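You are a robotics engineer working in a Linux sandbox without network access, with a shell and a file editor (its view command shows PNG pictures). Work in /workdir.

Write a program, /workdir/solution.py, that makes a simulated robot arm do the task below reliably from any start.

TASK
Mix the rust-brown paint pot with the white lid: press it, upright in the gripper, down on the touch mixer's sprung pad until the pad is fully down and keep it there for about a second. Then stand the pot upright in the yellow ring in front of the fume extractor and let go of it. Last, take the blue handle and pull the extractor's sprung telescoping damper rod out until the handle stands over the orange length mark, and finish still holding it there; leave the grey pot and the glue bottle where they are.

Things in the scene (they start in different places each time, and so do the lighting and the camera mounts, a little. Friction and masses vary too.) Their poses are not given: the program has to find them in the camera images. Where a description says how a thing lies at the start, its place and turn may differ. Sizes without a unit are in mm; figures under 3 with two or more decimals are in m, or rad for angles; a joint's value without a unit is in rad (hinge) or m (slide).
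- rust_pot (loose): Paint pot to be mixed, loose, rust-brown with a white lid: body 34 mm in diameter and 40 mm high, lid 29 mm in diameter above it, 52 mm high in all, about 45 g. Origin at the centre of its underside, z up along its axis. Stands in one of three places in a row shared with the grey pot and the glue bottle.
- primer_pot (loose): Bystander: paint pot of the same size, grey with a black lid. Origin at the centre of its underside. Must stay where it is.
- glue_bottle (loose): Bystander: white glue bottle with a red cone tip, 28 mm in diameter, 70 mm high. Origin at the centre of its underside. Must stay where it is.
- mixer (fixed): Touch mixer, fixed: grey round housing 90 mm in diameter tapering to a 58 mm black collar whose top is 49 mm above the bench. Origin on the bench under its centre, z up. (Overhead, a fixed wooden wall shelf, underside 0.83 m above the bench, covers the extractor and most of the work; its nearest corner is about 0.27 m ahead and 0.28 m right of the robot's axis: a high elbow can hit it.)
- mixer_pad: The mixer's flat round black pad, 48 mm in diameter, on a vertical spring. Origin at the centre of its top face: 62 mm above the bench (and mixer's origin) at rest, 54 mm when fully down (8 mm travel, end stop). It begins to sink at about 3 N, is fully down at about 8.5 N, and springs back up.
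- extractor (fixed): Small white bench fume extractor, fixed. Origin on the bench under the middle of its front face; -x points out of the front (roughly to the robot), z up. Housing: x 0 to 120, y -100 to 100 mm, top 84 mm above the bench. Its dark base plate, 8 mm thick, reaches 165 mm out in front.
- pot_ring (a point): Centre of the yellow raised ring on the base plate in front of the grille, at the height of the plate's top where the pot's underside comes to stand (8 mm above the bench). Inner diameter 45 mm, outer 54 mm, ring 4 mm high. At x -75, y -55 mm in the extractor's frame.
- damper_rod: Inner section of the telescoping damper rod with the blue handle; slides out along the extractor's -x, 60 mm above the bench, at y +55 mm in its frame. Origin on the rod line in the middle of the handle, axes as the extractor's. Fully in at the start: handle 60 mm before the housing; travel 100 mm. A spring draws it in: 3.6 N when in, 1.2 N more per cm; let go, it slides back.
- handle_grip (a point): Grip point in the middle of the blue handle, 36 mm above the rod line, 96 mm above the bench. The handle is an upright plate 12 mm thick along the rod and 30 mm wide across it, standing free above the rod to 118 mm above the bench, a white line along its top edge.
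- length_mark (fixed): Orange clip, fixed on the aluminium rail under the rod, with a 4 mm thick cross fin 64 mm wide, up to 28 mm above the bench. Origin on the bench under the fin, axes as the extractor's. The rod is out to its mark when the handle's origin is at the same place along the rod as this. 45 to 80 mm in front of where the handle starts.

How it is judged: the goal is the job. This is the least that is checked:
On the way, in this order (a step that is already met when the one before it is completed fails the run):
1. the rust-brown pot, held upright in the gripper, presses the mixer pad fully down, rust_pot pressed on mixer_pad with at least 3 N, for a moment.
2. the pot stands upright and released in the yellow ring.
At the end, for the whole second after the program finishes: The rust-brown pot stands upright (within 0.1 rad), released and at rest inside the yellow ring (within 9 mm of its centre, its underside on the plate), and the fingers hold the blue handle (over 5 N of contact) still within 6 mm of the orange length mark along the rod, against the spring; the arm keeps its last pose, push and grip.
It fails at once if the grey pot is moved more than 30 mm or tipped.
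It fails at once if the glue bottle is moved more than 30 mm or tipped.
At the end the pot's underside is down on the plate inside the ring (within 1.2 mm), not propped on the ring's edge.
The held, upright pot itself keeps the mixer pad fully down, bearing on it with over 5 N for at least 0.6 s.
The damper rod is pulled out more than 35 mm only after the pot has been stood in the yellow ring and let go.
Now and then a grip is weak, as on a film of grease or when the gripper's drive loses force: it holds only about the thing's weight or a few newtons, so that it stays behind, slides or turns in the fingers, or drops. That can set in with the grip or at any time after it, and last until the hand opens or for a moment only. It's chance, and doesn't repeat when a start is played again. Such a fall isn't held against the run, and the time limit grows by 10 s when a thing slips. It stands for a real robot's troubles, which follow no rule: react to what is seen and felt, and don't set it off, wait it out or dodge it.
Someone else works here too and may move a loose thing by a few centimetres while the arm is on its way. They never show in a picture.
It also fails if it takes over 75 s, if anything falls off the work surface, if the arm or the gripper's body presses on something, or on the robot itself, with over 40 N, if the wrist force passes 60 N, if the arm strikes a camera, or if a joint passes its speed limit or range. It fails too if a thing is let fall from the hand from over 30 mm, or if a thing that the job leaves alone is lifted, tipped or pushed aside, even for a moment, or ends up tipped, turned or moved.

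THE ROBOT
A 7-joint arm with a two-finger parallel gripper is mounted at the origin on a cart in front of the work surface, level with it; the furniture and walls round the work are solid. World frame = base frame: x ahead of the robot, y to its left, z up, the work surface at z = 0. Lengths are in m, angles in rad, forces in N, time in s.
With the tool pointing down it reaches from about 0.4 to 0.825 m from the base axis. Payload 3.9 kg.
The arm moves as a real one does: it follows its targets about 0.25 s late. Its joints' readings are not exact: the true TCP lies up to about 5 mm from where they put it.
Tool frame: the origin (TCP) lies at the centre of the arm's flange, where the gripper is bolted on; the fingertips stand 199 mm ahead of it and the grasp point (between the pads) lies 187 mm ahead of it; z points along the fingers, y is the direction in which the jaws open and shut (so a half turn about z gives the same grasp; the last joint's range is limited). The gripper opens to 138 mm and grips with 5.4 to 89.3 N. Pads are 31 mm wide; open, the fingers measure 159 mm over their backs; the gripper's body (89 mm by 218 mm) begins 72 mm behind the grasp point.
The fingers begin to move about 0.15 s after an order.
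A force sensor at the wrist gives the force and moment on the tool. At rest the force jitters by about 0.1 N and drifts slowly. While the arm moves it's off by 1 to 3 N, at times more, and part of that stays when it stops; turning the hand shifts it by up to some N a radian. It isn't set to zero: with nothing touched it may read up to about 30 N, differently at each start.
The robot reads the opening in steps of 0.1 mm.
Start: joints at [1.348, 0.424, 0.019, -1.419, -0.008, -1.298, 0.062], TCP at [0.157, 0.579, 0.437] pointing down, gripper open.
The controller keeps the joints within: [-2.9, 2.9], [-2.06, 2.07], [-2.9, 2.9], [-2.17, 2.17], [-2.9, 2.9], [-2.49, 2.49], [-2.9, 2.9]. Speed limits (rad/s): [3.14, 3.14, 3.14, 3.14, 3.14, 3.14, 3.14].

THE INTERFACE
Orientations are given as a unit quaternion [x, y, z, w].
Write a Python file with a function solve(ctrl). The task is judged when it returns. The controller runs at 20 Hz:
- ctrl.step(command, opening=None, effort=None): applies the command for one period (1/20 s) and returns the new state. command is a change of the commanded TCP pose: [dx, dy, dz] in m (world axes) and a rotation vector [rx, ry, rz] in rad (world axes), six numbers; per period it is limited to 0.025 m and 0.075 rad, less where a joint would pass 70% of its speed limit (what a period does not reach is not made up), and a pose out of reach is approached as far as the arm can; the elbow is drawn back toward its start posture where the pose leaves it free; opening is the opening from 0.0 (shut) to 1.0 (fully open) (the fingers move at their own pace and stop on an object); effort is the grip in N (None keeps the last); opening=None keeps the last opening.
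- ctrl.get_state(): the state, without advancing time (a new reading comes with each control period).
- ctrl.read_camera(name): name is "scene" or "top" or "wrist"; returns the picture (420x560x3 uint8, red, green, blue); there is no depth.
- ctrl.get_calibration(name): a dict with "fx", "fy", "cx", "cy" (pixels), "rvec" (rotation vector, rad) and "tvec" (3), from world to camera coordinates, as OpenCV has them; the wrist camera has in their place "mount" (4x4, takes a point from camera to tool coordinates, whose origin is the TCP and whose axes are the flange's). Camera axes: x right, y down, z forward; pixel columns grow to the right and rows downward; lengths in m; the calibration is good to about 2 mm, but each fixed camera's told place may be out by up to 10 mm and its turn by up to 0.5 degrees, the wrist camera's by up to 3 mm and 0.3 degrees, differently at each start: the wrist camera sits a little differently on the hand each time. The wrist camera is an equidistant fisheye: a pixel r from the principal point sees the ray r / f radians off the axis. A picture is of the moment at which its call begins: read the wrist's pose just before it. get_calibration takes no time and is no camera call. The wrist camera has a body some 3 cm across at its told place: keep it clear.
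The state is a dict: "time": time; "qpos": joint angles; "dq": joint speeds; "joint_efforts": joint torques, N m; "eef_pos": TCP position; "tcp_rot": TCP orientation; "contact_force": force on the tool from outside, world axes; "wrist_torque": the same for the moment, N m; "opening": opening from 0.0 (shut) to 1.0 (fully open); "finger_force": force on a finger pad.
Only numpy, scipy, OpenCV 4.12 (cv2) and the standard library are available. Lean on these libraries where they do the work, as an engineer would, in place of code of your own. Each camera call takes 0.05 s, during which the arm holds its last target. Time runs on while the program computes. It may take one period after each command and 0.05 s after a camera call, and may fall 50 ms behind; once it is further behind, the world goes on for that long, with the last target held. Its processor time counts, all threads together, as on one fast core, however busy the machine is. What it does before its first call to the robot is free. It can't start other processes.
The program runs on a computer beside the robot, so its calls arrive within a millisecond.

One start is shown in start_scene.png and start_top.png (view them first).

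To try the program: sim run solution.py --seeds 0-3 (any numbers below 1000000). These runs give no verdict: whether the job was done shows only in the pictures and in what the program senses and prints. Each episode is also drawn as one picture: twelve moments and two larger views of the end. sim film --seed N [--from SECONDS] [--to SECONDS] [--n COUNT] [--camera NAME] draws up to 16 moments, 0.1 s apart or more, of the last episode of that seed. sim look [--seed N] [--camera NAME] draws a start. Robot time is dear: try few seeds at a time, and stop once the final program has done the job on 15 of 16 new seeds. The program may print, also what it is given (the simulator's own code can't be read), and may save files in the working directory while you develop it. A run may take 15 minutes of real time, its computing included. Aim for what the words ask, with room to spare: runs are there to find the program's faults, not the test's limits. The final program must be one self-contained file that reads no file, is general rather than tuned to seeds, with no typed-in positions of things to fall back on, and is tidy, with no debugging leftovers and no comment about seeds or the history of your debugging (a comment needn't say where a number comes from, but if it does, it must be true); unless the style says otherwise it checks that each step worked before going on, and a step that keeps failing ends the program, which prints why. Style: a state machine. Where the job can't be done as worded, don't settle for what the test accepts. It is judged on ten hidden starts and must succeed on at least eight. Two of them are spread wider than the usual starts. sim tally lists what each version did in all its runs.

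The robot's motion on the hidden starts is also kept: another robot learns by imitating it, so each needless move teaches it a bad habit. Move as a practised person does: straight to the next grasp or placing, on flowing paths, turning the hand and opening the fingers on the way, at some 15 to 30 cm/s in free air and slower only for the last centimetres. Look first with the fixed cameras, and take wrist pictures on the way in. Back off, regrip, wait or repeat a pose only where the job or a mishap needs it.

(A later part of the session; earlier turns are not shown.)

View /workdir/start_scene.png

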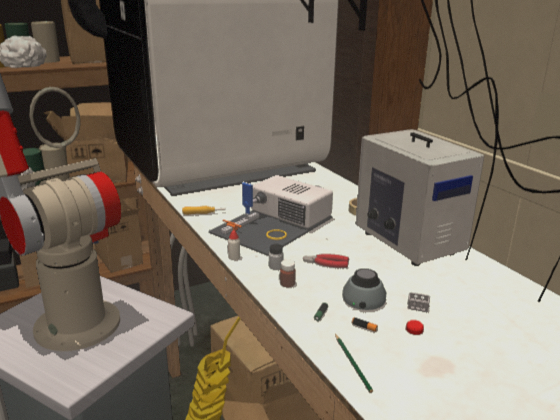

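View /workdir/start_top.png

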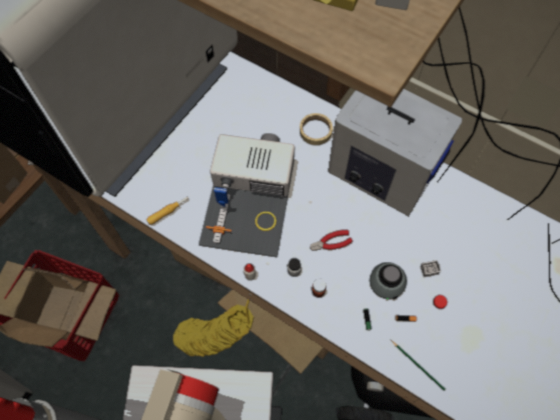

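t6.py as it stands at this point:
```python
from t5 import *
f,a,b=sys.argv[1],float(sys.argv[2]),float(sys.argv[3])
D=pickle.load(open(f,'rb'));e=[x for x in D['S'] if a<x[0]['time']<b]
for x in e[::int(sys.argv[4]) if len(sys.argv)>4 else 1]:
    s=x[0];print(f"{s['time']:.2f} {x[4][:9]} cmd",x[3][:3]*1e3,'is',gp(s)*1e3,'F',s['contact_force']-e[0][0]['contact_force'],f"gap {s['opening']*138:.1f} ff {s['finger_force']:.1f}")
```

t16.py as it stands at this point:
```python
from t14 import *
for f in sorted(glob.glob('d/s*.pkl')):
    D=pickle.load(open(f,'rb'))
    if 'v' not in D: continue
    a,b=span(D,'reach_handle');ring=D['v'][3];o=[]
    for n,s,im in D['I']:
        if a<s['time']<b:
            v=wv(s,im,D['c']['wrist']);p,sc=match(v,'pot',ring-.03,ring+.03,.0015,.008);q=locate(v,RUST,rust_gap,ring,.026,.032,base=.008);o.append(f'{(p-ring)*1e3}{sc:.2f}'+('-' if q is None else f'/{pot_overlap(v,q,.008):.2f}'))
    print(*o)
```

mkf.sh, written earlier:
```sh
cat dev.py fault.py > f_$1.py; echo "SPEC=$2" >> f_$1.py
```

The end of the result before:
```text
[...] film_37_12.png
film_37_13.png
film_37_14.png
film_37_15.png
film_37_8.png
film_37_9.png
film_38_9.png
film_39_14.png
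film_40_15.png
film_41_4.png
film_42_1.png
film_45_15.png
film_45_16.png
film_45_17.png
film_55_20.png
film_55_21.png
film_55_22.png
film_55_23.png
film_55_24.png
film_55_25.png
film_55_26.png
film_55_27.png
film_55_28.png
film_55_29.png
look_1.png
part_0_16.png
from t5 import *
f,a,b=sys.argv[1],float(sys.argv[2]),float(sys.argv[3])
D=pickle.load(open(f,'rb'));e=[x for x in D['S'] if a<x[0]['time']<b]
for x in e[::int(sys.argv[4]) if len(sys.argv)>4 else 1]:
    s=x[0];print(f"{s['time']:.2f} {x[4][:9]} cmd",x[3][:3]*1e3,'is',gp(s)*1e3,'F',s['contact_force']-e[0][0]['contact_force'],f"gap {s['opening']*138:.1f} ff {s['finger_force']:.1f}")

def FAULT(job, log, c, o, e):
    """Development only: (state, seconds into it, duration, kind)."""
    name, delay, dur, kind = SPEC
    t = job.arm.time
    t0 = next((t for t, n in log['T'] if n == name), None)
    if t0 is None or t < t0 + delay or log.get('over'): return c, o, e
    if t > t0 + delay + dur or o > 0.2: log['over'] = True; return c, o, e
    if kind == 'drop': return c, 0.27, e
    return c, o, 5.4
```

```bash
cd /workdir && python3 t6.py d/s78487.pkl 4 16 3
```

View /workdir/pics/film_55_24.png

```text
4.03 reach_pot cmd [ 376.5 -229.2  100.4] is [ 384.  -219.8  126.5] F [0. 0. 0.] gap 58.0 ff 0.0
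4.23 reach_pot cmd [ 357.8 -238.2   95.2] is [ 376.5 -232.6  109.7] F [0.1 0.1 0.8] gap 58.0 ff 0.0
4.38 reach_pot cmd [ 353.4 -240.3   86. ] is [ 366.5 -235.4  101.1] F [-0.7  1.1  1.6] gap 58.0 ff 0.0
4.58 reach_pot cmd [ 353.3 -240.4   58. ] is [ 357.5 -238.1   88. ] F [-0.7  0.   2.1] gap 58.0 ff 0.0
4.78 reach_pot cmd [ 353.3 -240.4   38. ] is [ 355.1 -237.6   63.6] F [-0.8  0.9  1.7] gap 58.0 ff 0.0
4.98 reach_pot cmd [ 353.3 -240.4   29.4] is [ 354.2 -238.1   43.6] F [0.8 0.4 1.6] gap 58.0 ff 0.0
5.13 grasp_pot cmd [ 353.3 -240.4   28. ] is [ 353.8 -238.7   35. ] F [0.1 0.5 1.3] gap 58.0 ff 0.0
5.28 grasp_pot cmd [ 353.3 -240.4   28. ] is [ 353.5 -239.1   30.5] F [-0.2  0.4  1.4] gap 58.0 ff 0.0
5.43 grasp_pot cmd [ 353.3 -240.4   28. ] is [ 353.4 -239.4   29. ] F [-0.1  0.2  0.9] gap 52.0 ff 0.0
5.58 grasp_pot cmd [ 353.3 -240.4   28. ] is [ 353.4 -239.6   28.7] F [-0.2  0.4  3.1] gap 33.5 ff 40.0
5.78 carry_to_ cmd [ 353.3 -240.4   32.5] is [ 353.4 -239.6   28.6] F [-0.2  0.6  5.3] gap 33.5 ff 40.0
5.98 carry_to_ cmd [ 353.3 -240.4   61. ] is [ 351.1 -237.1   29.6] F [-1.5  0.8 -0.1] gap 33.5 ff 40.0
6.13 carry_to_ cmd [ 353.3 -240.4   94. ] is [ 349.8 -236.1   45.2] F [-1.2 -0.5 -0.4] gap 33.5 ff 40.0
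6.33 carry_to_ cmd [ 358.2 -245.2  118.2] is [ 352.3 -237.9   80.5] F [-0.9  0.3 -0.3] gap 33.5 ff 40.0
6.53 carry_to_ cmd [ 371.5 -258.2  120.7] is [ 357.8 -241.8  107.2] F [0.4 0.3 2. ] gap 33.5 ff 40.0
6.73 carry_to_ cmd [ 389.3 -275.5  120.7] is [ 369.5 -250.6  116.5] F [-0.3  1.2  1.1] gap 33.5 ff 40.0
6.88 carry_to_ cmd [ 402.7 -288.6  120.7] is [ 381.  -262.3  120. ] F [ 1.2 -0.1 -0.2] gap 33.5 ff 40.0
7.08 carry_to_ cmd [ 421.9 -309.8  120.7] is [ 397.9 -278.9  120.7] F [-0.2  1.7  1.4] gap 33.5 ff 40.0
7.28 carry_to_ cmd [ 440.  -327.8  120.7] is [ 416.3 -298.6  120.6] F [-0.3  0.4  0.4] gap 33.5 ff 40.0
7.48 carry_to_ cmd [ 458.  -345.3  120.7] is [ 434.  -318.4  120.1] F [ 0.5 -1.3  0.8] gap 33.5 ff 40.0
7.63 carry_to_ cmd [ 469.8 -356.8  120.7] is [ 446.9 -332.5  119.8] F [0.1 1.2 2.2] gap 33.5 ff 40.0
7.83 carry_to_ cmd [ 478.2 -367.1  114.8] is [ 464.5 -348.9  119.1] F [-0.2  1.5  0.4] gap 33.5 ff 40.0
8.03 carry_to_ cmd [ 480.1 -369.3  106.7] is [ 476.4 -359.9  113.9] F [1.5 0.5 2.5] gap 33.5 ff 40.0
8.23 carry_to_ cmd [ 480.5 -369.7  100.1] is [ 479.7 -366.1  107.8] F [0.1 0.4 0.9] gap 33.5 ff 40.0
8.38 press cmd [ 480.5 -369.7   97.7] is [ 480.2 -373.5  103.6] F [0.3 0.5 0. ] gap 33.5 ff 40.0
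8.53 press cmd [ 480.5 -369.7   94.7] is [ 482.  -378.5  100.8] F [0.3 0.7 0.7] gap 33.5 ff 40.0
8.68 press cmd [ 480.5 -369.7   91.7] is [ 484.9 -379.    97. ] F [1.6 0.8 1.4] gap 33.5 ff 40.0
8.83 press cmd [ 480.5 -369.7   88.7] is [ 482.9 -375.7   91. ] F [1.1 0.  2.2] gap 33.5 ff 40.0
8.98 press cmd [ 480.5 -369.7   85.7] is [ 482.7 -375.6   90.2] F [ 1.3 -0.1  3.9] gap 33.5 ff 40.0
9.13 press cmd [ 480.5 -369.7   82.7] is [ 482.6 -375.5   88.5] F [ 1.  -0.9  5.1] gap 33.5 ff 40.0
9.28 press cmd [ 480.5 -369.7   79.7] is [ 482.6 -375.4   86.2] F [ 1.3 -2.4  6.3] gap 33.5 ff 40.0
9.43 press cmd [ 480.5 -369.7   77.7] is [ 482.6 -375.4   83.8] F [ 1.1 -2.7  8.7] gap 33.5 ff 40.0
9.58 press cmd [ 480.5 -369.7   79.7] is [ 482.7 -375.6   82.8] F [-0.6 -0.  16.9] gap 33.5 ff 40.0
9.73 press cmd [ 480.5 -369.7   79.9] is [ 482.6 -375.6   82.9] F [-0.3 -0.6 14. ] gap 33.5 ff 40.0
9.88 press cmd [ 480.5 -369.7   79.1] is [ 482.6 -375.5   82.9] F [ 0.4 -1.3 11.5] gap 33.5 ff 40.0
10.03 press cmd [ 480.5 -369.7   78.9] is [ 482.6 -375.5   82.9] F [ 0.  -0.8 12.8] gap 33.5 ff 40.0
10.18 press cmd [ 480.5 -369.7   79. ] is [ 482.6 -375.6   82.9] F [-0.3 -0.7 13.5] gap 33.5 ff 40.0
10.33 press cmd [ 480.5 -369.7   78.9] is [ 482.6 -375.6   82.9] F [-0.4 -0.7 13.6] gap 33.5 ff 40.0
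10.48 press cmd [ 480.5 -369.7   78.8] is [ 482.6 -375.6   82.9] F [-0.5 -0.5 13.9] gap 33.5 ff 40.0
10.68 carry_to_ cmd [ 480.5 -369.7   83.3] is [ 482.5 -375.6   82.9] F [-0.4 -0.7 13.5] gap 33.5 ff 40.0
10.88 carry_to_ cmd [ 482.8 -365.9  110.7] is [ 482.3 -375.3   86.6] F [ 2.6 -3.3  5.9] gap 33.5 ff 40.0
11.03 carry_to_ cmd [ 491.3 -351.8  120.6] is [ 476.4 -362.3   93.2] F [-2.1  3.  -0.6] gap 33.5 ff 40.0
11.23 carry_to_ cmd [ 510.2 -317.6  120.9] is [ 484.8 -347.7  109.2] F [-1.3 -1.   1.2] gap 33.5 ff 40.0
11.43 carry_to_ cmd [ 534.6 -276.7  120.9] is [ 504.2 -317.6  117.7] F [-0.   1.2 -0.2] gap 33.5 ff 40.0
11.63 carry_to_ cmd [ 559.2 -235.9  120.9] is [ 526.1 -282.7  119. ] F [ 0.7 -0.1  0.6] gap 33.5 ff 40.0
11.78 carry_to_ cmd [ 577.7 -205.2  120.9] is [ 544.8 -252.1  118.9] F [ 0.5 -1.5 -1.5] gap 33.5 ff 40.0
11.98 carry_to_ cmd [ 602.3 -164.4  120.9] is [ 569.9 -210.3  119. ] F [ 0.2 -0.1  0.3] gap 33.5 ff 40.0
12.18 carry_to_ cmd [ 625.9 -125.3  120.8] is [ 595.1 -169.5  118.8] F [1.1 0.4 0.1] gap 33.5 ff 40.0
12.38 carry_to_ cmd [ 640.3 -108.3  106.5] is [ 618.3 -133.5  118.4] F [0.1 1.5 0. ] gap 33.5 ff 40.0
12.53 carry_to_ cmd [ 643.  -106.4   80.7] is [ 630.3 -119.4  113.1] F [ 1.7 -0.4  1.5] gap 33.5 ff 40.0
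12.73 carry_to_ cmd [ 641.5 -106.6   57.4] is [ 638.6 -108.2   88.5] F [-0.2  1.2  1.1] gap 33.5 ff 40.0
12.93 carry_to_ cmd [ 641.1 -106.6   48.2] is [ 648.8 -110.6   67.4] F [1.2 1.1 0.8] gap 33.5 ff 40.0
13.13 set_down cmd [ 641.1 -106.6   45.9] is [ 645.  -113.5   52.7] F [0.5 0.1 0.2] gap 33.5 ff 40.0
13.28 set_down cmd [ 641.1 -106.6   45.9] is [ 643.3 -115.3   47.8] F [ 1.5 -0.1  1.5] gap 33.5 ff 40.0
13.43 set_down cmd [ 641.1 -106.6   45.9] is [ 641.5 -115.9   43.6] F [1.2 0.1 1. ] gap 33.5 ff 40.0
13.58 set_down cmd [ 641.1 -106.6   45.9] is [ 640.6 -114.1   42. ] F [-0.1 -0.   0. ] gap 33.5 ff 40.0
13.73 set_down cmd [ 641.1 -106.6   45.9] is [ 642.2 -109.2   44. ] F [1.  0.4 0.6] gap 33.5 ff 40.0
13.88 set_down cmd [ 641.1 -106.6   45.9] is [ 643.  -105.4   45.3] F [ 0.7 -0.5  1.5] gap 33.5 ff 40.0
14.03 set_down cmd [ 641.1 -106.6   45.9] is [ 643.3 -102.6   45.8] F [0.8 0.1 1.6] gap 33.5 ff 40.0
14.18 set_down cmd [ 641.1 -106.6   45.9] is [ 642.5 -105.6   46.1] F [1.6 0.4 1. ] gap 33.5 ff 40.0
14.33 set_down cmd [ 641.1 -106.6   44.9] is [ 641.7 -109.    46.1] F [1.5 0.7 0.4] gap 33.5 ff 40.0
14.48 set_down cmd [ 641.1 -106.6   41.9] is [ 641.2 -111.6   45.6] F [1.5 0.5 0.8] gap 33.5 ff 40.0
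14.63 set_down cmd [ 641.1 -106.6   38.9] is [ 640.7 -112.3   43.5] F [ 0.3 -0.3  0.8] gap 33.5 ff 40.0
14.78 set_down cmd [ 641.1 -106.6   35.9] is [ 641.5 -107.6   40.7] F [0.9 0.7 0.6] gap 33.5 ff 40.0
14.93 set_down cmd [ 641.1 -106.6   32.9] is [ 642.1 -104.2   38.2] F [1.4 0.4 0.7] gap 33.5 ff 40.0
15.08 set_down cmd [ 641.1 -106.6   29.9] is [ 642.7 -102.6   36.8] F [0.2 0.5 7. ] gap 33.5 ff 40.0
15.23 set_down cmd [ 641.1 -106.6   33.1] is [ 643.6 -103.4   36.7] F [-0.4  2.9 15.5] gap 33.5 ff 40.0
15.38 set_down cmd [ 641.1 -106.6   33.1] is [ 642.2 -104.2   33.7] F [ 1.1 -0.6  3. ] gap 55.1 ff 0.0
15.53 reach_han cmd [ 641.1 -106.6   42.1] is [ 641.5 -105.6   32.4] F [1.2 0.6 0.9] gap 57.9 ff 0.0
15.68 reach_han cmd [ 641.1 -106.6   64.6] is [ 641.7 -106.7   37.7] F [2.7 0.7 0.5] gap 58.0 ff 0.0
15.83 reach_han cmd [ 641.3 -105.6   99.5] is [ 635.9 -107.5   52. ] F [0.9 0.7 1.6] gap 58.0 ff 0.0
15.98 reach_han cmd [643.3 -93.8 126.1] is [ 637.2 -107.6   80.5] F [ 1.2 -0.9  0.5] gap 58.0 ff 0.0
```

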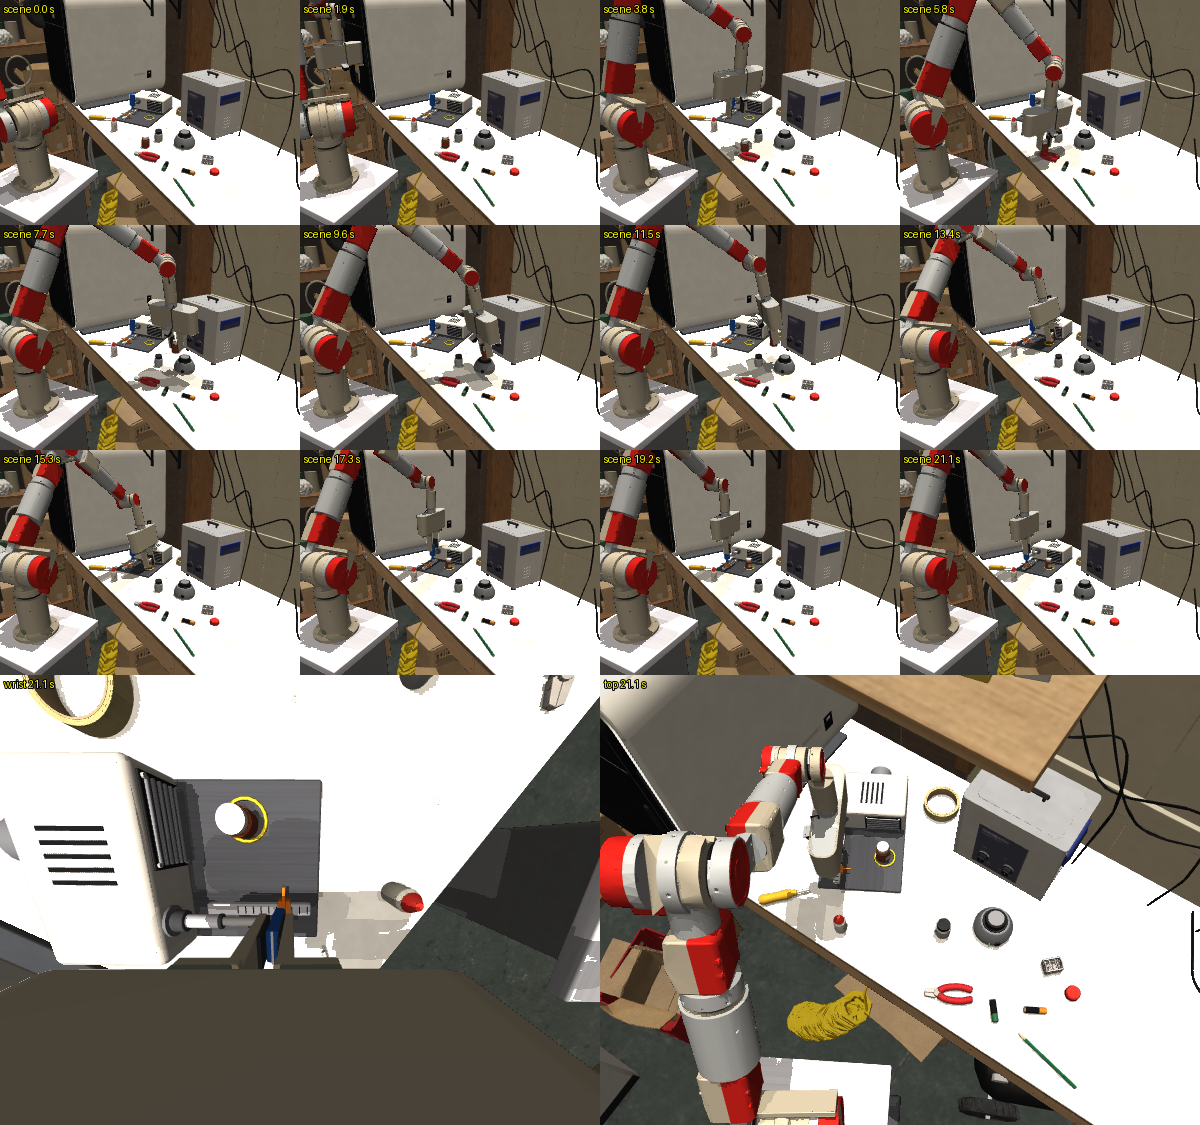

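```bash
cd /workdir && cat t5.py | head -30; cat > t16.py <<'E'
from t5 import *
f,a,b=sys.argv[1],float(sys.argv[2]),float(sys.argv[3])
D=pickle.load(open(f,'rb'))
cum=np.cumsum([x[1][:3] for x in D['S']],axis=0)+[0.157,0.579,0.437]
for x,c in zip(D['S'],cum):
    s=x[0]
    if a<s['time']<b: print(f"{s['time']:.2f} {x[4][:7]} tcpcmd",c*1e3,'err',(s['eef_pos']-c)*1e3,'gp err',(gp(s)-x[3][:3])*1e3,'q',np.array2string(s['qpos']*1e3,precision=0),'tq',np.array2string(s['joint_efforts'][[0,2,4]],precision=1))
E
python3 t16.py d/s78487.pkl 12.6 15.3; cat t10.py
```

```text
import pickle,time,sys,glob
exec(open('solution.py').read())
np.set_printoptions(precision=1,suppress=True,linewidth=220)
def wv(s,im,c):
    r=Rotation.from_quat(s['tcp_rot']).as_matrix();M=c['mount']
    return View(im,c,r@M[:3,:3],s['eef_pos']+r@M[:3,3],True)
def gp(s): return s['eef_pos']+Rotation.from_quat(s['tcp_rot']).apply(GRASP_AHEAD)
def span(D,name,k=0):
    T=D['T']+[(1e9,'')];i=[i for i,(t,n) in enumerate(T) if n==name][k];return T[i][0],T[i+1][0]
if __name__=='__main__':
  A=[]
  for f in sorted(glob.glob('d/s*.pkl')):
    D=pickle.load(open(f,'rb'));S=D['S']
    e=[x for x in S if x[4]=='reach_pot'];end=e[-1][3]
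    print(f,'lat',np.array([[gp(x[0])[2],np.linalg.norm(gp(x[0])[:2]-end[:2])] for x in e[-14:]]).T*1e3)
    if '26752' in f:
        for st in('press','set_down'):
            e=[x for x in S if x[4]==st][:60];print(np.array([[gp(x[0])[2]*1e3,x[3][2]*1e3,x[0]['contact_force'][2]-e[0][0]['contact_force'][2]] for x in e]).T)
    mix=[x for x in S if x[4]=='press'][-1];mp=gp(mix[0])[:2];o=[]
    for n,s,im in D['I']:
        if n=='wrist' and s['time']<span(D,'press')[0]:
            v=wv(s,im,D['c']['wrist'])
            if v.shows(np.r_[mp,.025],35): p,sc=match(v,'mixer',mp-.012,mp+.012,.0015);o.append(f'{(p-mp)*1e3}{sc:.2f}')
    print(*o)
    a,b=span(D,'reach_handle');row=[]
    for n,s,im in [x for x in D['I'] if a<x[1]['time']<b][-3:]:
        c=im[200:320,190:350];m=colour_mask(c,BLUE)*255;m2=colour_mask(c,ORANGE)*255;row+=[c,np.dstack([m2,m*0,m]).astype('u1')]
    A.append(cv2.resize(np.hstack(row),None,fx=2,fy=2))
  cv2.imwrite('a.png',np.vstack(A)[...,::-1])
12.63 carry_t tcpcmd [648.3 -69.4 248.8] err [-11.5  -2.6  34.8] gp err [-6.5 -6.8 34.5] q [  279.   759.  -502. -1432.   136. -1006.  1404.] tq [-1.6 -2.6 -1.7]
12.68 carry_t tcpcmd [648.3 -69.2 243.4] err [-9.6  0.1 33.9] gp err [-5.  -3.7 33.6] q [  279.   768.  -496. -1431.   136. -1002.  1419.] tq [-2.9 -2.6 -2.2]
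12.73 carry_t tcpcmd [648.5 -69.1 239.4] err [-7.7  2.1 31.5] gp err [-2.9 -1.6 31.1] q [  278.   776.  -489. -1431.   136.  -994.  1430.] tq [-4.5 -3.  -2.8]
12.78 carry_t tcpcmd [648.5 -69.2 237. ] err [-5.1  2.5 27.3] gp err [ 0.6 -1.5 27. ] q [  275.   785.  -483. -1431.   134.  -980.  1439.] tq [-3.1 -3.  -2.6]
12.88 carry_t tcpcmd [648.2 -69.2 233. ] err [-0.7  1.7 20.9] gp err [ 5.8 -2.9 20.7] q [  266.   798.  -470. -1432.   127.  -959.  1452.] tq [-2.  -2.7 -2.4]
12.93 carry_t tcpcmd [647.7 -69.  230.3] err [ 0.9  0.7 19.2] gp err [ 7.7 -4.  19.1] q [  262.   803.  -464. -1434.   123.  -947.  1457.] tq [-2.3 -2.7 -2.3]
12.98 carry_t tcpcmd [647.1 -68.7 228.3] err [ 1.8 -0.4 17. ] gp err [ 8.2 -5.  17. ] q [  258.   806.  -459. -1437.   120.  -938.  1462.] tq [-2.1 -2.4 -2.3]
13.03 carry_t tcpcmd [646.6 -68.4 227.9] err [ 1.9 -1.5 13.4] gp err [ 7.3 -5.8 13.4] q [  255.   809.  -453. -1442.   116.  -931.  1466.] tq [-2.  -2.5 -2.4]
13.13 set_dow tcpcmd [646.1 -68.  227.9] err [ 0.4 -3.1  6.9] gp err [ 3.9 -6.9  6.8] q [  247.   812.  -442. -1451.   108.  -925.  1475.] tq [-1.9 -2.5 -2.4]
13.18 set_dow tcpcmd [645.9 -67.5 227.9] err [-0.4 -4.1  4.7] gp err [ 2.3 -7.4  4.7] q [  244.   813.  -437. -1455.   105.  -923.  1478.] tq [-2.  -2.3 -2.3]
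13.23 set_dow tcpcmd [645.9 -67.  227.9] err [-0.5 -5.2  3.3] gp err [ 2.4 -8.1  3.2] q [  242.   812.  -433. -1457.   101.  -918.  1482.] tq [-2.  -2.3 -2.4]
13.28 set_dow tcpcmd [645.8 -66.5 227.9] err [-0.6 -6.2  2. ] gp err [ 2.2 -8.7  2. ] q [  239.   812.  -429. -1460.    96.  -915.  1485.] tq [-2.  -2.  -2.2]
13.33 set_dow tcpcmd [645.7 -65.9 227.9] err [-0.9 -7.   0.4] gp err [ 1.5 -9.   0.4] q [  236.   813.  -424. -1462.    92.  -912.  1489.] tq [-2.  -2.3 -2.3]
13.38 set_dow tcpcmd [645.6 -65.4 227.9] err [-1.2 -7.7 -1. ] gp err [ 0.8 -9.2 -1. ] q [  233.   812.  -419. -1464.    87.  -911.  1493.] tq [-1.9 -2.1 -2.3]
13.43 set_dow tcpcmd [645.6 -64.8 227.9] err [-1.3 -8.3 -2.3] gp err [ 0.4 -9.3 -2.2] q [  231.   812.  -414. -1466.    83.  -909.  1498.] tq [-2.  -2.1 -2.3]
13.48 set_dow tcpcmd [645.6 -64.3 227.9] err [-1.6 -8.7 -3.5] gp err [-0.1 -9.3 -3.5] q [  229.   812.  -409. -1468.    78.  -908.  1502.] tq [-2.  -2.2 -2.3]
13.53 set_dow tcpcmd [645.6 -63.7 227.9] err [-1.9 -8.9 -4.2] gp err [-0.6 -8.9 -4.1] q [  227.   811.  -405. -1470.    73.  -907.  1506.] tq [-0.8 -1.7 -2.1]
13.58 set_dow tcpcmd [645.7 -63.2 227.9] err [-2.  -8.  -3.9] gp err [-0.5 -7.5 -3.8] q [  227.   809.  -400. -1471.    68.  -907.  1510.] tq [-1.8 -2.  -2.3]
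13.63 set_dow tcpcmd [645.7 -62.8 227.9] err [-1.7 -6.7 -3.2] gp err [ 0.3 -5.7 -3.2] q [  226.   806.  -395. -1472.    63.  -906.  1515.] tq [-2.3 -2.2 -2.3]
13.68 set_dow tcpcmd [645.7 -62.6 227.9] err [-1.5 -5.4 -2.5] gp err [ 0.8 -4.1 -2.5] q [  226.   803.  -390. -1473.    58.  -905.  1519.] tq [-2.4 -2.  -2.2]
13.73 set_dow tcpcmd [645.6 -62.4 227.9] err [-1.3 -4.1 -1.9] gp err [ 1.1 -2.6 -1.9] q [  226.   801.  -385. -1475.    54.  -905.  1523.] tq [-2.3 -1.9 -2.3]
13.78 set_dow tcpcmd [645.5 -62.3 227.9] err [-1.1 -2.8 -1.3] gp err [ 1.4 -1.2 -1.3] q [  226.   798.  -380. -1476.    49.  -905.  1527.] tq [-2.3 -1.9 -2.3]
13.83 set_dow tcpcmd [645.4 -62.3 227.9] err [-1.  -1.5 -0.9] gp err [ 1.7  0.1 -0.9] q [  225.   796.  -376. -1477.    44.  -904.  1531.] tq [-2.2 -1.9 -2.2]
13.88 set_dow tcpcmd [645.3 -62.4 227.9] err [-0.8 -0.3 -0.6] gp err [ 1.9  1.3 -0.6] q [  224.   794.  -371. -1478.    40.  -904.  1535.] tq [-2.2 -1.8 -2.3]
13.93 set_dow tcpcmd [645.2 -62.6 227.9] err [-0.7  0.9 -0.3] gp err [ 2.   2.3 -0.3] q [  223.   792.  -366. -1479.    35.  -904.  1539.] tq [-2.3 -1.7 -2.3]
13.98 set_dow tcpcmd [645.1 -62.8 227.9] err [-0.6  2.  -0.1] gp err [ 2.1  3.3 -0.1] q [  222.   790.  -362. -1480.    31.  -903.  1542.] tq [-2.3 -1.7 -2.3]
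14.03 set_dow tcpcmd [644.9 -63.  227.9] err [-0.4  3.  -0. ] gp err [ 2.2  4.1 -0. ] q [  221.   788.  -357. -1482.    27.  -903.  1545.] tq [-4.  -2.  -2.3]
14.08 set_dow tcpcmd [644.8 -63.3 227.9] err [-0.3  3.1  0. ] gp err [ 2.2  4.  -0. ] q [  218.   786.  -353. -1483.    23.  -902.  1549.] tq [-3.7 -2.2 -2.5]
14.13 set_dow tcpcmd [644.7 -63.6 227.9] err [-0.5  2.   0.1] gp err [1.8 2.5 0.1] q [  214.   785.  -349. -1484.    18.  -902.  1552.] tq [-2.1 -1.5 -2.3]
14.18 set_dow tcpcmd [644.6 -63.7 227.9] err [-0.7  0.7  0.2] gp err [1.4 1.  0.2] q [  210.   783.  -345. -1485.    14.  -902.  1554.] tq [-2.  -1.5 -2.2]
14.23 set_dow tcpcmd [644.5 -63.7 227.9] err [-0.8 -0.5  0.2] gp err [ 1.2 -0.2  0.3] q [  206.   782.  -341. -1487.    10.  -901.  1557.] tq [-2.  -1.4 -2.2]
14.28 set_dow tcpcmd [644.5 -63.6 227.9] err [-1.  -1.8  0.3] gp err [ 0.9 -1.4  0.3] q [  202.   780.  -337. -1488.     6.  -901.  1560.] tq [-2.1 -1.5 -2.2]
14.33 set_dow tcpcmd [644.4 -63.5 226.9] err [-1.2 -3.   1.2] gp err [ 0.6 -2.4  1.2] q [  198.   779.  -333. -1489.     2.  -900.  1563.] tq [-2.  -1.5 -2.3]
14.38 set_dow tcpcmd [644.4 -63.3 225.9] err [-1.3 -4.1  2.2] gp err [ 0.4 -3.4  2.2] q [  194.   778.  -329. -1490.    -2.  -900.  1565.] tq [-2.  -1.4 -2.3]
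14.43 set_dow tcpcmd [644.4 -63.  224.9] err [-1.5 -5.2  3.1] gp err [ 0.2 -4.2  3.1] q [  191.   776.  -325. -1491.    -5.  -899.  1568.] tq [-2.  -1.4 -2.3]
14.48 set_dow tcpcmd [644.4 -62.7 223.9] err [-1.6 -6.2  3.7] gp err [ 0.1 -4.9  3.7] q [  188.   776.  -321. -1492.    -9.  -898.  1571.] tq [-2.  -1.3 -2.2]
14.53 set_dow tcpcmd [644.4 -62.4 222.9] err [-1.7 -7.2  4.1] gp err [-0.1 -5.5  4.1] q [  185.   775.  -318. -1494.   -12.  -897.  1574.] tq [-2.  -1.3 -2.2]
14.58 set_dow tcpcmd [644.4 -62.  221.9] err [-1.9 -8.   4.3] gp err [-0.3 -6.   4.3] q [  182.   775.  -314. -1495.   -16.  -895.  1577.] tq [-0.8 -1.  -2.3]
14.63 set_dow tcpcmd [644.4 -61.7 220.9] err [-2.  -7.9  4.6] gp err [-0.4 -5.7  4.6] q [  181.   775.  -311. -1497.   -20.  -894.  1580.] tq [-1.  -0.7 -2. ]
14.68 set_dow tcpcmd [644.5 -61.3 219.9] err [-1.8 -6.7  4.6] gp err [-0.1 -4.   4.6] q [  181.   775.  -306. -1498.   -22.  -892.  1583.] tq [-2.3 -1.4 -2.4]
14.73 set_dow tcpcmd [644.5 -61.1 218.9] err [-1.6 -5.4  4.7] gp err [ 0.2 -2.4  4.7] q [  181.   775.  -303. -1499.   -25.  -890.  1586.] tq [-2.2 -1.5 -2.3]
14.78 set_dow tcpcmd [644.4 -61.  217.9] err [-1.5 -4.1  4.9] gp err [ 0.4 -1.   4.8] q [  181.   775.  -299. -1501.   -28.  -889.  1589.] tq [-2.3 -1.2 -2.3]
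14.83 set_dow tcpcmd [644.4 -61.  216.9] err [-1.3 -2.8  5. ] gp err [0.7 0.3 5. ] q [  181.   775.  -295. -1502.   -32.  -887.  1592.] tq [-2.2 -1.2 -2.2]
14.88 set_dow tcpcmd [644.4 -61.1 215.9] err [-1.2 -1.6  5.2] gp err [0.8 1.4 5.2] q [  181.   775.  -292. -1503.   -35.  -885.  1595.] tq [-2.3 -1.2 -2.2]
14.93 set_dow tcpcmd [644.3 -61.3 214.9] err [-1.1 -0.4  5.4] gp err [1.  2.4 5.4] q [  181.   775.  -289. -1505.   -38.  -883.  1598.] tq [-2.3 -1.2 -2.2]
14.98 set_dow tcpcmd [644.2 -61.5 213.9] err [-0.9  0.7  5.6] gp err [1.2 3.3 5.6] q [  180.   775.  -285. -1506.   -40.  -881.  1601.] tq [-2.3 -1.2 -2.3]
15.03 set_dow tcpcmd [644.2 -61.7 212.9] err [-0.8  1.7  6. ] gp err [1.3 3.9 6. ] q [  180.   775.  -282. -1507.   -44.  -880.  1603.] tq [-2.3 -0.9 -1.9]
15.08 set_dow tcpcmd [644.1 -62.  211.9] err [-0.6  2.3  6.9] gp err [1.6 4.1 6.9] q [  179.   774.  -280. -1508.   -48.  -879.  1605.] tq [-2.2 -0.2 -1.7]
15.13 set_dow tcpcmd [644.  -62.3 215.1] err [-0.3  2.6  3.6] gp err [1.9 4.  3.6] q [  177.   774.  -277. -1508.   -51.  -878.  1608.] tq [-3.9 -0.  -1.5]
15.18 set_dow tcpcmd [644.  -62.3 215.1] err [-0.   2.1  3.5] gp err [2.3 3.5 3.6] q [  175.   773.  -274. -1508.   -54.  -877.  1609.] tq [-3.5  0.3 -1.5]
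15.23 set_dow tcpcmd [644.  -62.3 215.1] err [0.1 1.8 3.5] gp err [2.6 3.2 3.6] q [  173.   773.  -272. -1509.   -57.  -876.  1608.] tq [-3.6  0.1 -1.5]
15.28 set_dow tcpcmd [644.  -62.3 215.1] err [0.3 1.6 1.3] gp err [3.5 3.3 1.3] q [  170.   774.  -268. -1512.   -58.  -868.  1610.] tq [-2.  -1.  -2.2]
from t5 import *
import os
for f in sorted(glob.glob('d/[rs]*.pkl'),key=os.path.getmtime):
    D=pickle.load(open(f,'rb'));S=D['S'];G=np.array([gp(x[0]) for x in S]);t=np.array([x[0]['time'] for x in S]);op=np.array([x[0]['opening']*138 for x in S])
    k=np.where((abs(op-33.5)<1)&(G[:,2]<.075)&(G[:,0]>.56)&(G[:,1]>-.2))[0]
    if not len(k):continue
    k=k[:36:2];tcp=START_TCP+np.cumsum([x[1][:3] for x in S],0)
    if len(S[0])>3: ref=np.array([S[i][3][:2] for i in k])
    else: ref=tcp[k,:2]+Rotation.from_quat(S[k[-1]][0]['tcp_rot']).apply(GRASP_AHEAD)[:2]
    e=(G[k,:2]-ref)*1e3;print(f,'dq1',round(S[k[5]][0]['dq'][0],2));print('  z',(G[k,2]*1e3).round());print('  x',e[:,0]);print('  y',e[:,1])
```

```bash
cd /workdir && sh mkf.sh b "('carry_to_ring',1.2,.25,'drop')"; sim run f_b.py --seeds 16-16; python3 t6.py d/s80691.pkl 4.5 12 3
```

```text
seed 16: ran (36.62 s, 0.67 s of it while the program computed)
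  peaks (forces smoothed over 0.04 s; joint_speed as a share of its limit): {'wrist_N': 25.21, 'joint_speed': 0.4}; upsets: ['rust_pot was moved 20 mm at 3.8 s']
  printed:
      0.0 s  survey
      0.3 s  reach_pot
              h -0.76 room [19.2] head [66.4] lat 7.1 q4 -1.90 ['pot', 'grey pot', 'glue', 'ring', 'mixer']
      5.4 s  grasp_pot
              [  0.5  -0.  -26.8   0. ] sole 26.8
      6.2 s  carry_to_mixer
              held [  0.5   0.1 -26.5   0. ] head 40 True
      7.6 s  press
              sole 26.8 F [ 6.9 16.7 21.6 25.8 20.8 19.4 18.9 18.2]
      9.8 s  carry_to_ring
              held [  0.3   0.2 -28.5   0. ] head 37 True
     11.6 s  check_grip
     11.8 s  let_go
     12.2 s  find_pot
     15.1 s  stand_up
              [ 516.7 -159.  2350.5] [  516.7  -159.     35.2 -1898.5 -1150. ] q [-0.9  0.9  0.2 -1.6  0.8 -1.3  0.6] is [ 516.6 -157.2   34.9]
     22.9 s  find_pot
     25.9 s  reach_pot
              h -1.90 room [27.9] head [48.1] lat 2.1 q4 -1.85 ['pot', 'grey pot', 'glue', 'ring', 'mixer']
     27.4 s  grasp_pot
              [ -2.2  -0.  -28.8   0. ] sole 28.8
     27.9 s  carry_to_ring
              held [ -2.2  -0.1 -25.6   0. ] head 42 True
     29.8 s  set_down
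              dz -2.9 off [0.3 0.3]
     31.0 s  reach_handle
              pot [0.3 2. ] 7 yaw -0.055 pull [-58.5   1.7]
     32.9 s  grip_handle
     33.4 s  pull
              err [0.4 0.5] F [11.   0.3  2.3] yld [0.  0.7 3. ] ff 30
    LOG d/s46561.pkl
seed 16 drawn, picture: /workdir/pics/film_56_16.png
1 run
4.52 reach_pot cmd [ 352.8 -334.1   98. ] is [ 352.1 -315.2  136.6] F [0. 0. 0.] gap 58.0 ff 0.0
4.72 reach_pot cmd [ 348.1 -331.8   94. ] is [ 352.1 -335.   114.2] F [ 1.  -1.3 -2.5] gap 58.0 ff 0.0
4.92 reach_pot cmd [ 337.9 -326.4   90.5] is [ 347.4 -336.9  103.1] F [ 1.  -0.5  0.4] gap 58.0 ff 0.0
5.12 reach_pot cmd [ 329.8 -322.    86.1] is [ 340.2 -331.4   93.7] F [ 0.9 -0.8 -0.7] gap 58.0 ff 0.0
5.27 reach_pot cmd [ 326.5 -320.2   82.1] is [ 334.2 -327.7   89.7] F [ 1.7 -0.2 -1.1] gap 58.0 ff 0.0
5.47 reach_pot cmd [ 325.7 -319.4   73.7] is [ 327.4 -325.1   85. ] F [ 0.9 -0.6 -1.5] gap 58.0 ff 0.0
5.67 reach_pot cmd [ 325.8 -319.1   47.5] is [ 325.4 -322.8   78.3] F [ 1.5 -0.8  0.7] gap 58.0 ff 0.0
5.87 reach_pot cmd [ 325.9 -319.1   34.9] is [ 328.2 -317.8   54.9] F [ 1.1 -1.  -1.6] gap 58.0 ff 0.0
6.02 reach_pot cmd [ 326.  -319.    28.6] is [ 328.8 -316.4   42.2] F [ 0.9 -0.3 -1.5] gap 58.0 ff 0.0
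6.17 grasp_pot cmd [ 326. -319.   28.] is [ 328.6 -316.1   33.7] F [ 0.6 -0.8 -1.2] gap 58.0 ff 0.0
6.32 grasp_pot cmd [ 326. -319.   28.] is [ 328.3 -316.8   30. ] F [ 1.4 -0.5 -0.8] gap 58.0 ff 0.0
6.47 grasp_pot cmd [ 326. -319.   28.] is [ 328.1 -318.5   28.8] F [ 0.9 -0.3 -1.3] gap 52.0 ff 0.0
6.62 grasp_pot cmd [ 326. -319.   28.] is [ 327.9 -319.1   28.6] F [0.5 0.  0.4] gap 33.5 ff 40.0
6.82 carry_to_ cmd [ 326.  -319.    32.5] is [ 327.5 -318.7   28.6] F [ 0.7 -0.7 -0.3] gap 33.5 ff 40.0
7.02 carry_to_ cmd [ 326. -318.   61.] is [ 325.5 -313.9   29.8] F [-0.1  0.  -3. ] gap 33.5 ff 40.0
7.17 carry_to_ cmd [ 326.  -317.7   94. ] is [ 322.8 -310.8   44.8] F [ 0.2 -0.4 -0.6] gap 33.5 ff 40.0
7.37 carry_to_ cmd [ 334.  -320.4  118.1] is [ 325.2 -313.5   80. ] F [ 1.9  0.1 -0.8] gap 33.6 ff 21.6
7.57 carry_to_ cmd [ 354.9 -327.6  120.6] is [ 331.6 -316.1  106.5] F [ 0.8 -0.5 -0.2] gap 33.6 ff 21.2
7.77 carry_to_ cmd [ 384.7 -337.7  120.6] is [ 348.9 -322.1  117.2] F [ 0.4 -1.8 -0.6] gap 33.6 ff 21.2
7.92 carry_to_ cmd [ 407.  -345.4  120.6] is [ 368.9 -328.   119.2] F [ 1.  -0.7 -1.3] gap 33.6 ff 21.2
8.12 carry_to_ cmd [ 431.9 -354.1  120.4] is [ 397.8 -337.9  119.2] F [ 0.4  0.5 -0.3] gap 33.6 ff 21.2
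8.32 carry_to_ cmd [ 444.8 -358.5  111.8] is [ 424.6 -347.1  118.4] F [ 1.2 -1.5 -1.8] gap 33.6 ff 21.2
8.52 carry_to_ cmd [ 446.9 -359.3  103.4] is [ 443.3 -349.4  111.5] F [ 1.4 -0.6 -1.7] gap 33.6 ff 21.2
8.67 press cmd [ 447.1 -359.4   98.6] is [ 445.6 -355.   106.8] F [ 0.7 -0.6 -1.1] gap 33.6 ff 21.2
8.82 press cmd [ 447.1 -359.4   95.6] is [ 448.5 -360.9  102. ] F [ 0.4 -0.2 -1.5] gap 33.6 ff 21.2
8.97 press cmd [ 447.1 -359.4   92.6] is [ 450.7 -365.3   99.1] F [-0.3 -0.1 -1.7] gap 33.6 ff 21.2
9.12 press cmd [ 447.1 -359.4   89.6] is [ 452.7 -368.1   96.6] F [ 0.3 -0.1 -0.4] gap 33.6 ff 21.2
9.27 press cmd [ 447.1 -359.4   86.6] is [ 449.5 -366.2   90.3] F [ 0.1 -0.2  0.2] gap 33.6 ff 21.2
9.42 press cmd [ 447.1 -359.4   83.6] is [ 449.  -365.8   87.3] F [ 1.6 -1.7  2.2] gap 33.5 ff 40.0
9.57 press cmd [ 447.1 -359.4   80.6] is [ 448.9 -365.8   85.7] F [ 1.1 -1.9  3.1] gap 33.5 ff 40.0
9.72 press cmd [ 447.1 -359.4   77.6] is [ 448.8 -365.7   83.8] F [ 3.  -2.4  5.1] gap 33.5 ff 40.0
9.87 press cmd [ 447.1 -359.4   76.1] is [ 448.8 -365.7   81.4] F [ 2.9 -3.   5.7] gap 33.5 ff 40.0
10.02 press cmd [ 447.1 -359.4   77.7] is [ 448.9 -365.9   80.2] F [ 1.3 -1.1 12. ] gap 33.5 ff 40.0
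10.17 press cmd [ 447.1 -359.4   78. ] is [ 448.9 -365.9   80.3] F [ 1.4 -1.7 10.1] gap 33.5 ff 40.0
10.32 press cmd [ 447.1 -359.4   77. ] is [ 448.8 -365.8   80.3] F [ 2.1 -2.4  7.9] gap 33.5 ff 40.0
10.47 press cmd [ 447.1 -359.4   76.8] is [ 448.8 -365.9   80.3] F [ 1.4 -1.8  9.9] gap 33.5 ff 40.0
10.62 press cmd [ 447.1 -359.4   76.9] is [ 448.8 -365.9   80.3] F [ 1.1 -1.6 10.6] gap 33.5 ff 40.0
10.77 press cmd [ 447.1 -359.4   76.8] is [ 448.8 -365.9   80.2] F [ 1.  -1.4 10.9] gap 33.5 ff 40.0
10.92 press cmd [ 447.1 -359.4   76.7] is [ 448.8 -365.9   80.2] F [ 0.9 -1.4 11.2] gap 33.5 ff 40.0
11.07 press cmd [ 447.1 -359.4   76.7] is [ 448.8 -365.9   80.2] F [ 0.8 -1.2 11.6] gap 33.5 ff 40.0
11.22 press cmd [ 447.1 -359.4   76.6] is [ 448.8 -365.9   80.2] F [ 0.7 -1.1 11.9] gap 33.5 ff 40.0
11.37 press cmd [ 447.1 -359.4   76.6] is [ 448.8 -365.9   80.2] F [ 0.6 -1.2 11.9] gap 33.5 ff 40.0
11.57 carry_to_ cmd [ 447.1 -359.4   81.1] is [ 448.8 -365.9   80.2] F [ 0.6 -1.4 11.5] gap 33.5 ff 40.0
11.77 carry_to_ cmd [ 449.5 -355.3  108.2] is [ 448.4 -365.6   84. ] F [ 3.6 -3.5  4.4] gap 33.5 ff 40.0
11.92 carry_to_ cmd [ 458.1 -340.8  118. ] is [ 438.7 -356.6   90.9] F [-5.2  2.7 -0.6] gap 33.5 ff 40.0
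```

```bash
cd /workdir && cat > t17.py <<'E'
from t5 import *
import os
for f in sorted(glob.glob('d/s*.pkl'),key=os.path.getmtime)[-14:]:
    D=pickle.load(open(f,'rb'));s=D['I'][0][1];S=D['S']
    tcp=START_TCP+np.cumsum([x[1][:3] for x in S],0)
    k=[i for i,x in enumerate(S) if x[4]=='grasp_pot'][-1]
    print(f,s['time'],(s['eef_pos']-START_TCP)*1e3,Rotation.from_quat(s['tcp_rot']).as_euler('ZYX')*1e3,'at grasp',(S[k][0]['eef_pos']-tcp[k])*1e3)
E
python3 t17.py; awk 'length>120{print FILENAME":"FNR": "length}' part1.py part2.py; python3 -m pyflakes solution.py 2>&1 | head; for w in $(grep -oE '^[A-Z_]+(, [A-Z_]+)*' solution.py | tr -d ','); do echo -n "$w:$(grep -cw $w solution.py) "; done; for w in $(grep -oP 'def \K\w+' solution.py|sort -u); do c=$(grep -cw $w solution.py); [ $c -lt 2 ] && echo "unused $w"; done
```

```text
d/s96713.pkl 0.0 [-2.6  3.3 -6.2] [ 1306.5     7.7 -3136.1] at grasp [0.1 0.2 0.7]
d/s40310.pkl 0.0 [-2.6  3.3 -6.2] [ 1306.5     7.6 -3136.1] at grasp [-2.1  5.1  0.6]
d/s88532.pkl 0.0 [-2.6  3.3 -6.2] [ 1306.5     7.6 -3136.1] at grasp [-2.3 -3.1  0.3]
d/s90431.pkl 0.0 [-2.6  3.3 -6.2] [ 1306.5     7.7 -3136.1] at grasp [0.7 0.8 0.7]
d/s01901.pkl 0.0 [-2.6  3.3 -6.2] [ 1306.5     7.7 -3136.1] at grasp [-0.   0.9  0.7]
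d/s77163.pkl 0.0 [-2.6  3.3 -6.2] [ 1306.5     7.7 -3136.1] at grasp [0.7 1.  0.6]
d/s18066.pkl 0.0 [-2.6  3.3 -6.2] [ 1306.5     7.7 -3136.1] at grasp [-2.  -0.8  0.4]
d/s15828.pkl 0.0 [-2.6  3.3 -6.2] [ 1306.5     7.7 -3136.1] at grasp [0.8 1.1 0.7]
d/s78487.pkl 0.0 [-2.6  3.3 -6.2] [ 1306.5     7.7 -3136.1] at grasp [0.1 0.4 0.6]
d/s80691.pkl 0.0 [-2.6  3.3 -6.2] [ 1306.5     7.7 -3136.1] at grasp [ 1.  -0.6  0.5]
d/s05029.pkl 0.0 [-2.6  3.3 -6.2] [ 1306.5     7.7 -3136.1] at grasp [-0.8 -2.7  0.3]
d/s83932.pkl 0.0 [-2.6  3.3 -6.2] [ 1306.5     7.7 -3136.1] at grasp [0.3 0.8 0.7]
d/s49350.pkl 0.0 [-2.6  3.3 -6.2] [ 1306.5     7.7 -3136.1] at grasp [0.3 0.  0.6]
d/s46561.pkl 0.0 [-2.6  3.3 -6.2] [ 1306.5     7.7 -3136.1] at grasp [-1.8 -3.3  0.8]
part1.py:127: 121
part2.py:368: 121
T:11 POT_RADIUS:10 PAD_UP:8 PAD_DOWN:4 PLATE_TOP:5 RING_AT:5 HANDLE_AT:4 HANDLE_THICKNESS:3 STANDING:3 BENCH:3 PLATE:3 GLOSSY:3 SHAPES:3 RUST:6 YELLOW:2 ORANGE:2 BLUE:2 OUTLINES:3 PERIOD:11 START_TCP:3 GRASP_AHEAD:5 FULL_OPENING:4 WRIST_BEHIND:3 NEAREST_WRIST:3 METRIC:6 FAST:2 SLOW:2 TOUCH:5 ACCELERATION:5 LEAN:7 RIGHTING:2 POT_GRASP:6 POT_OPENING:8 POT_GRIP:4 CARRY:4 HANDLE_GRASP:3 HANDLE_OPENING:3 HANDLE_GRIP:2 PRESS_FORCE:2 PAD_DOWN_FORCE:3 GIVE:3 CREEP:3 FURNITURE_TOP:2 ATTEMPTS:4 unused __getitem__
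unused solve
```

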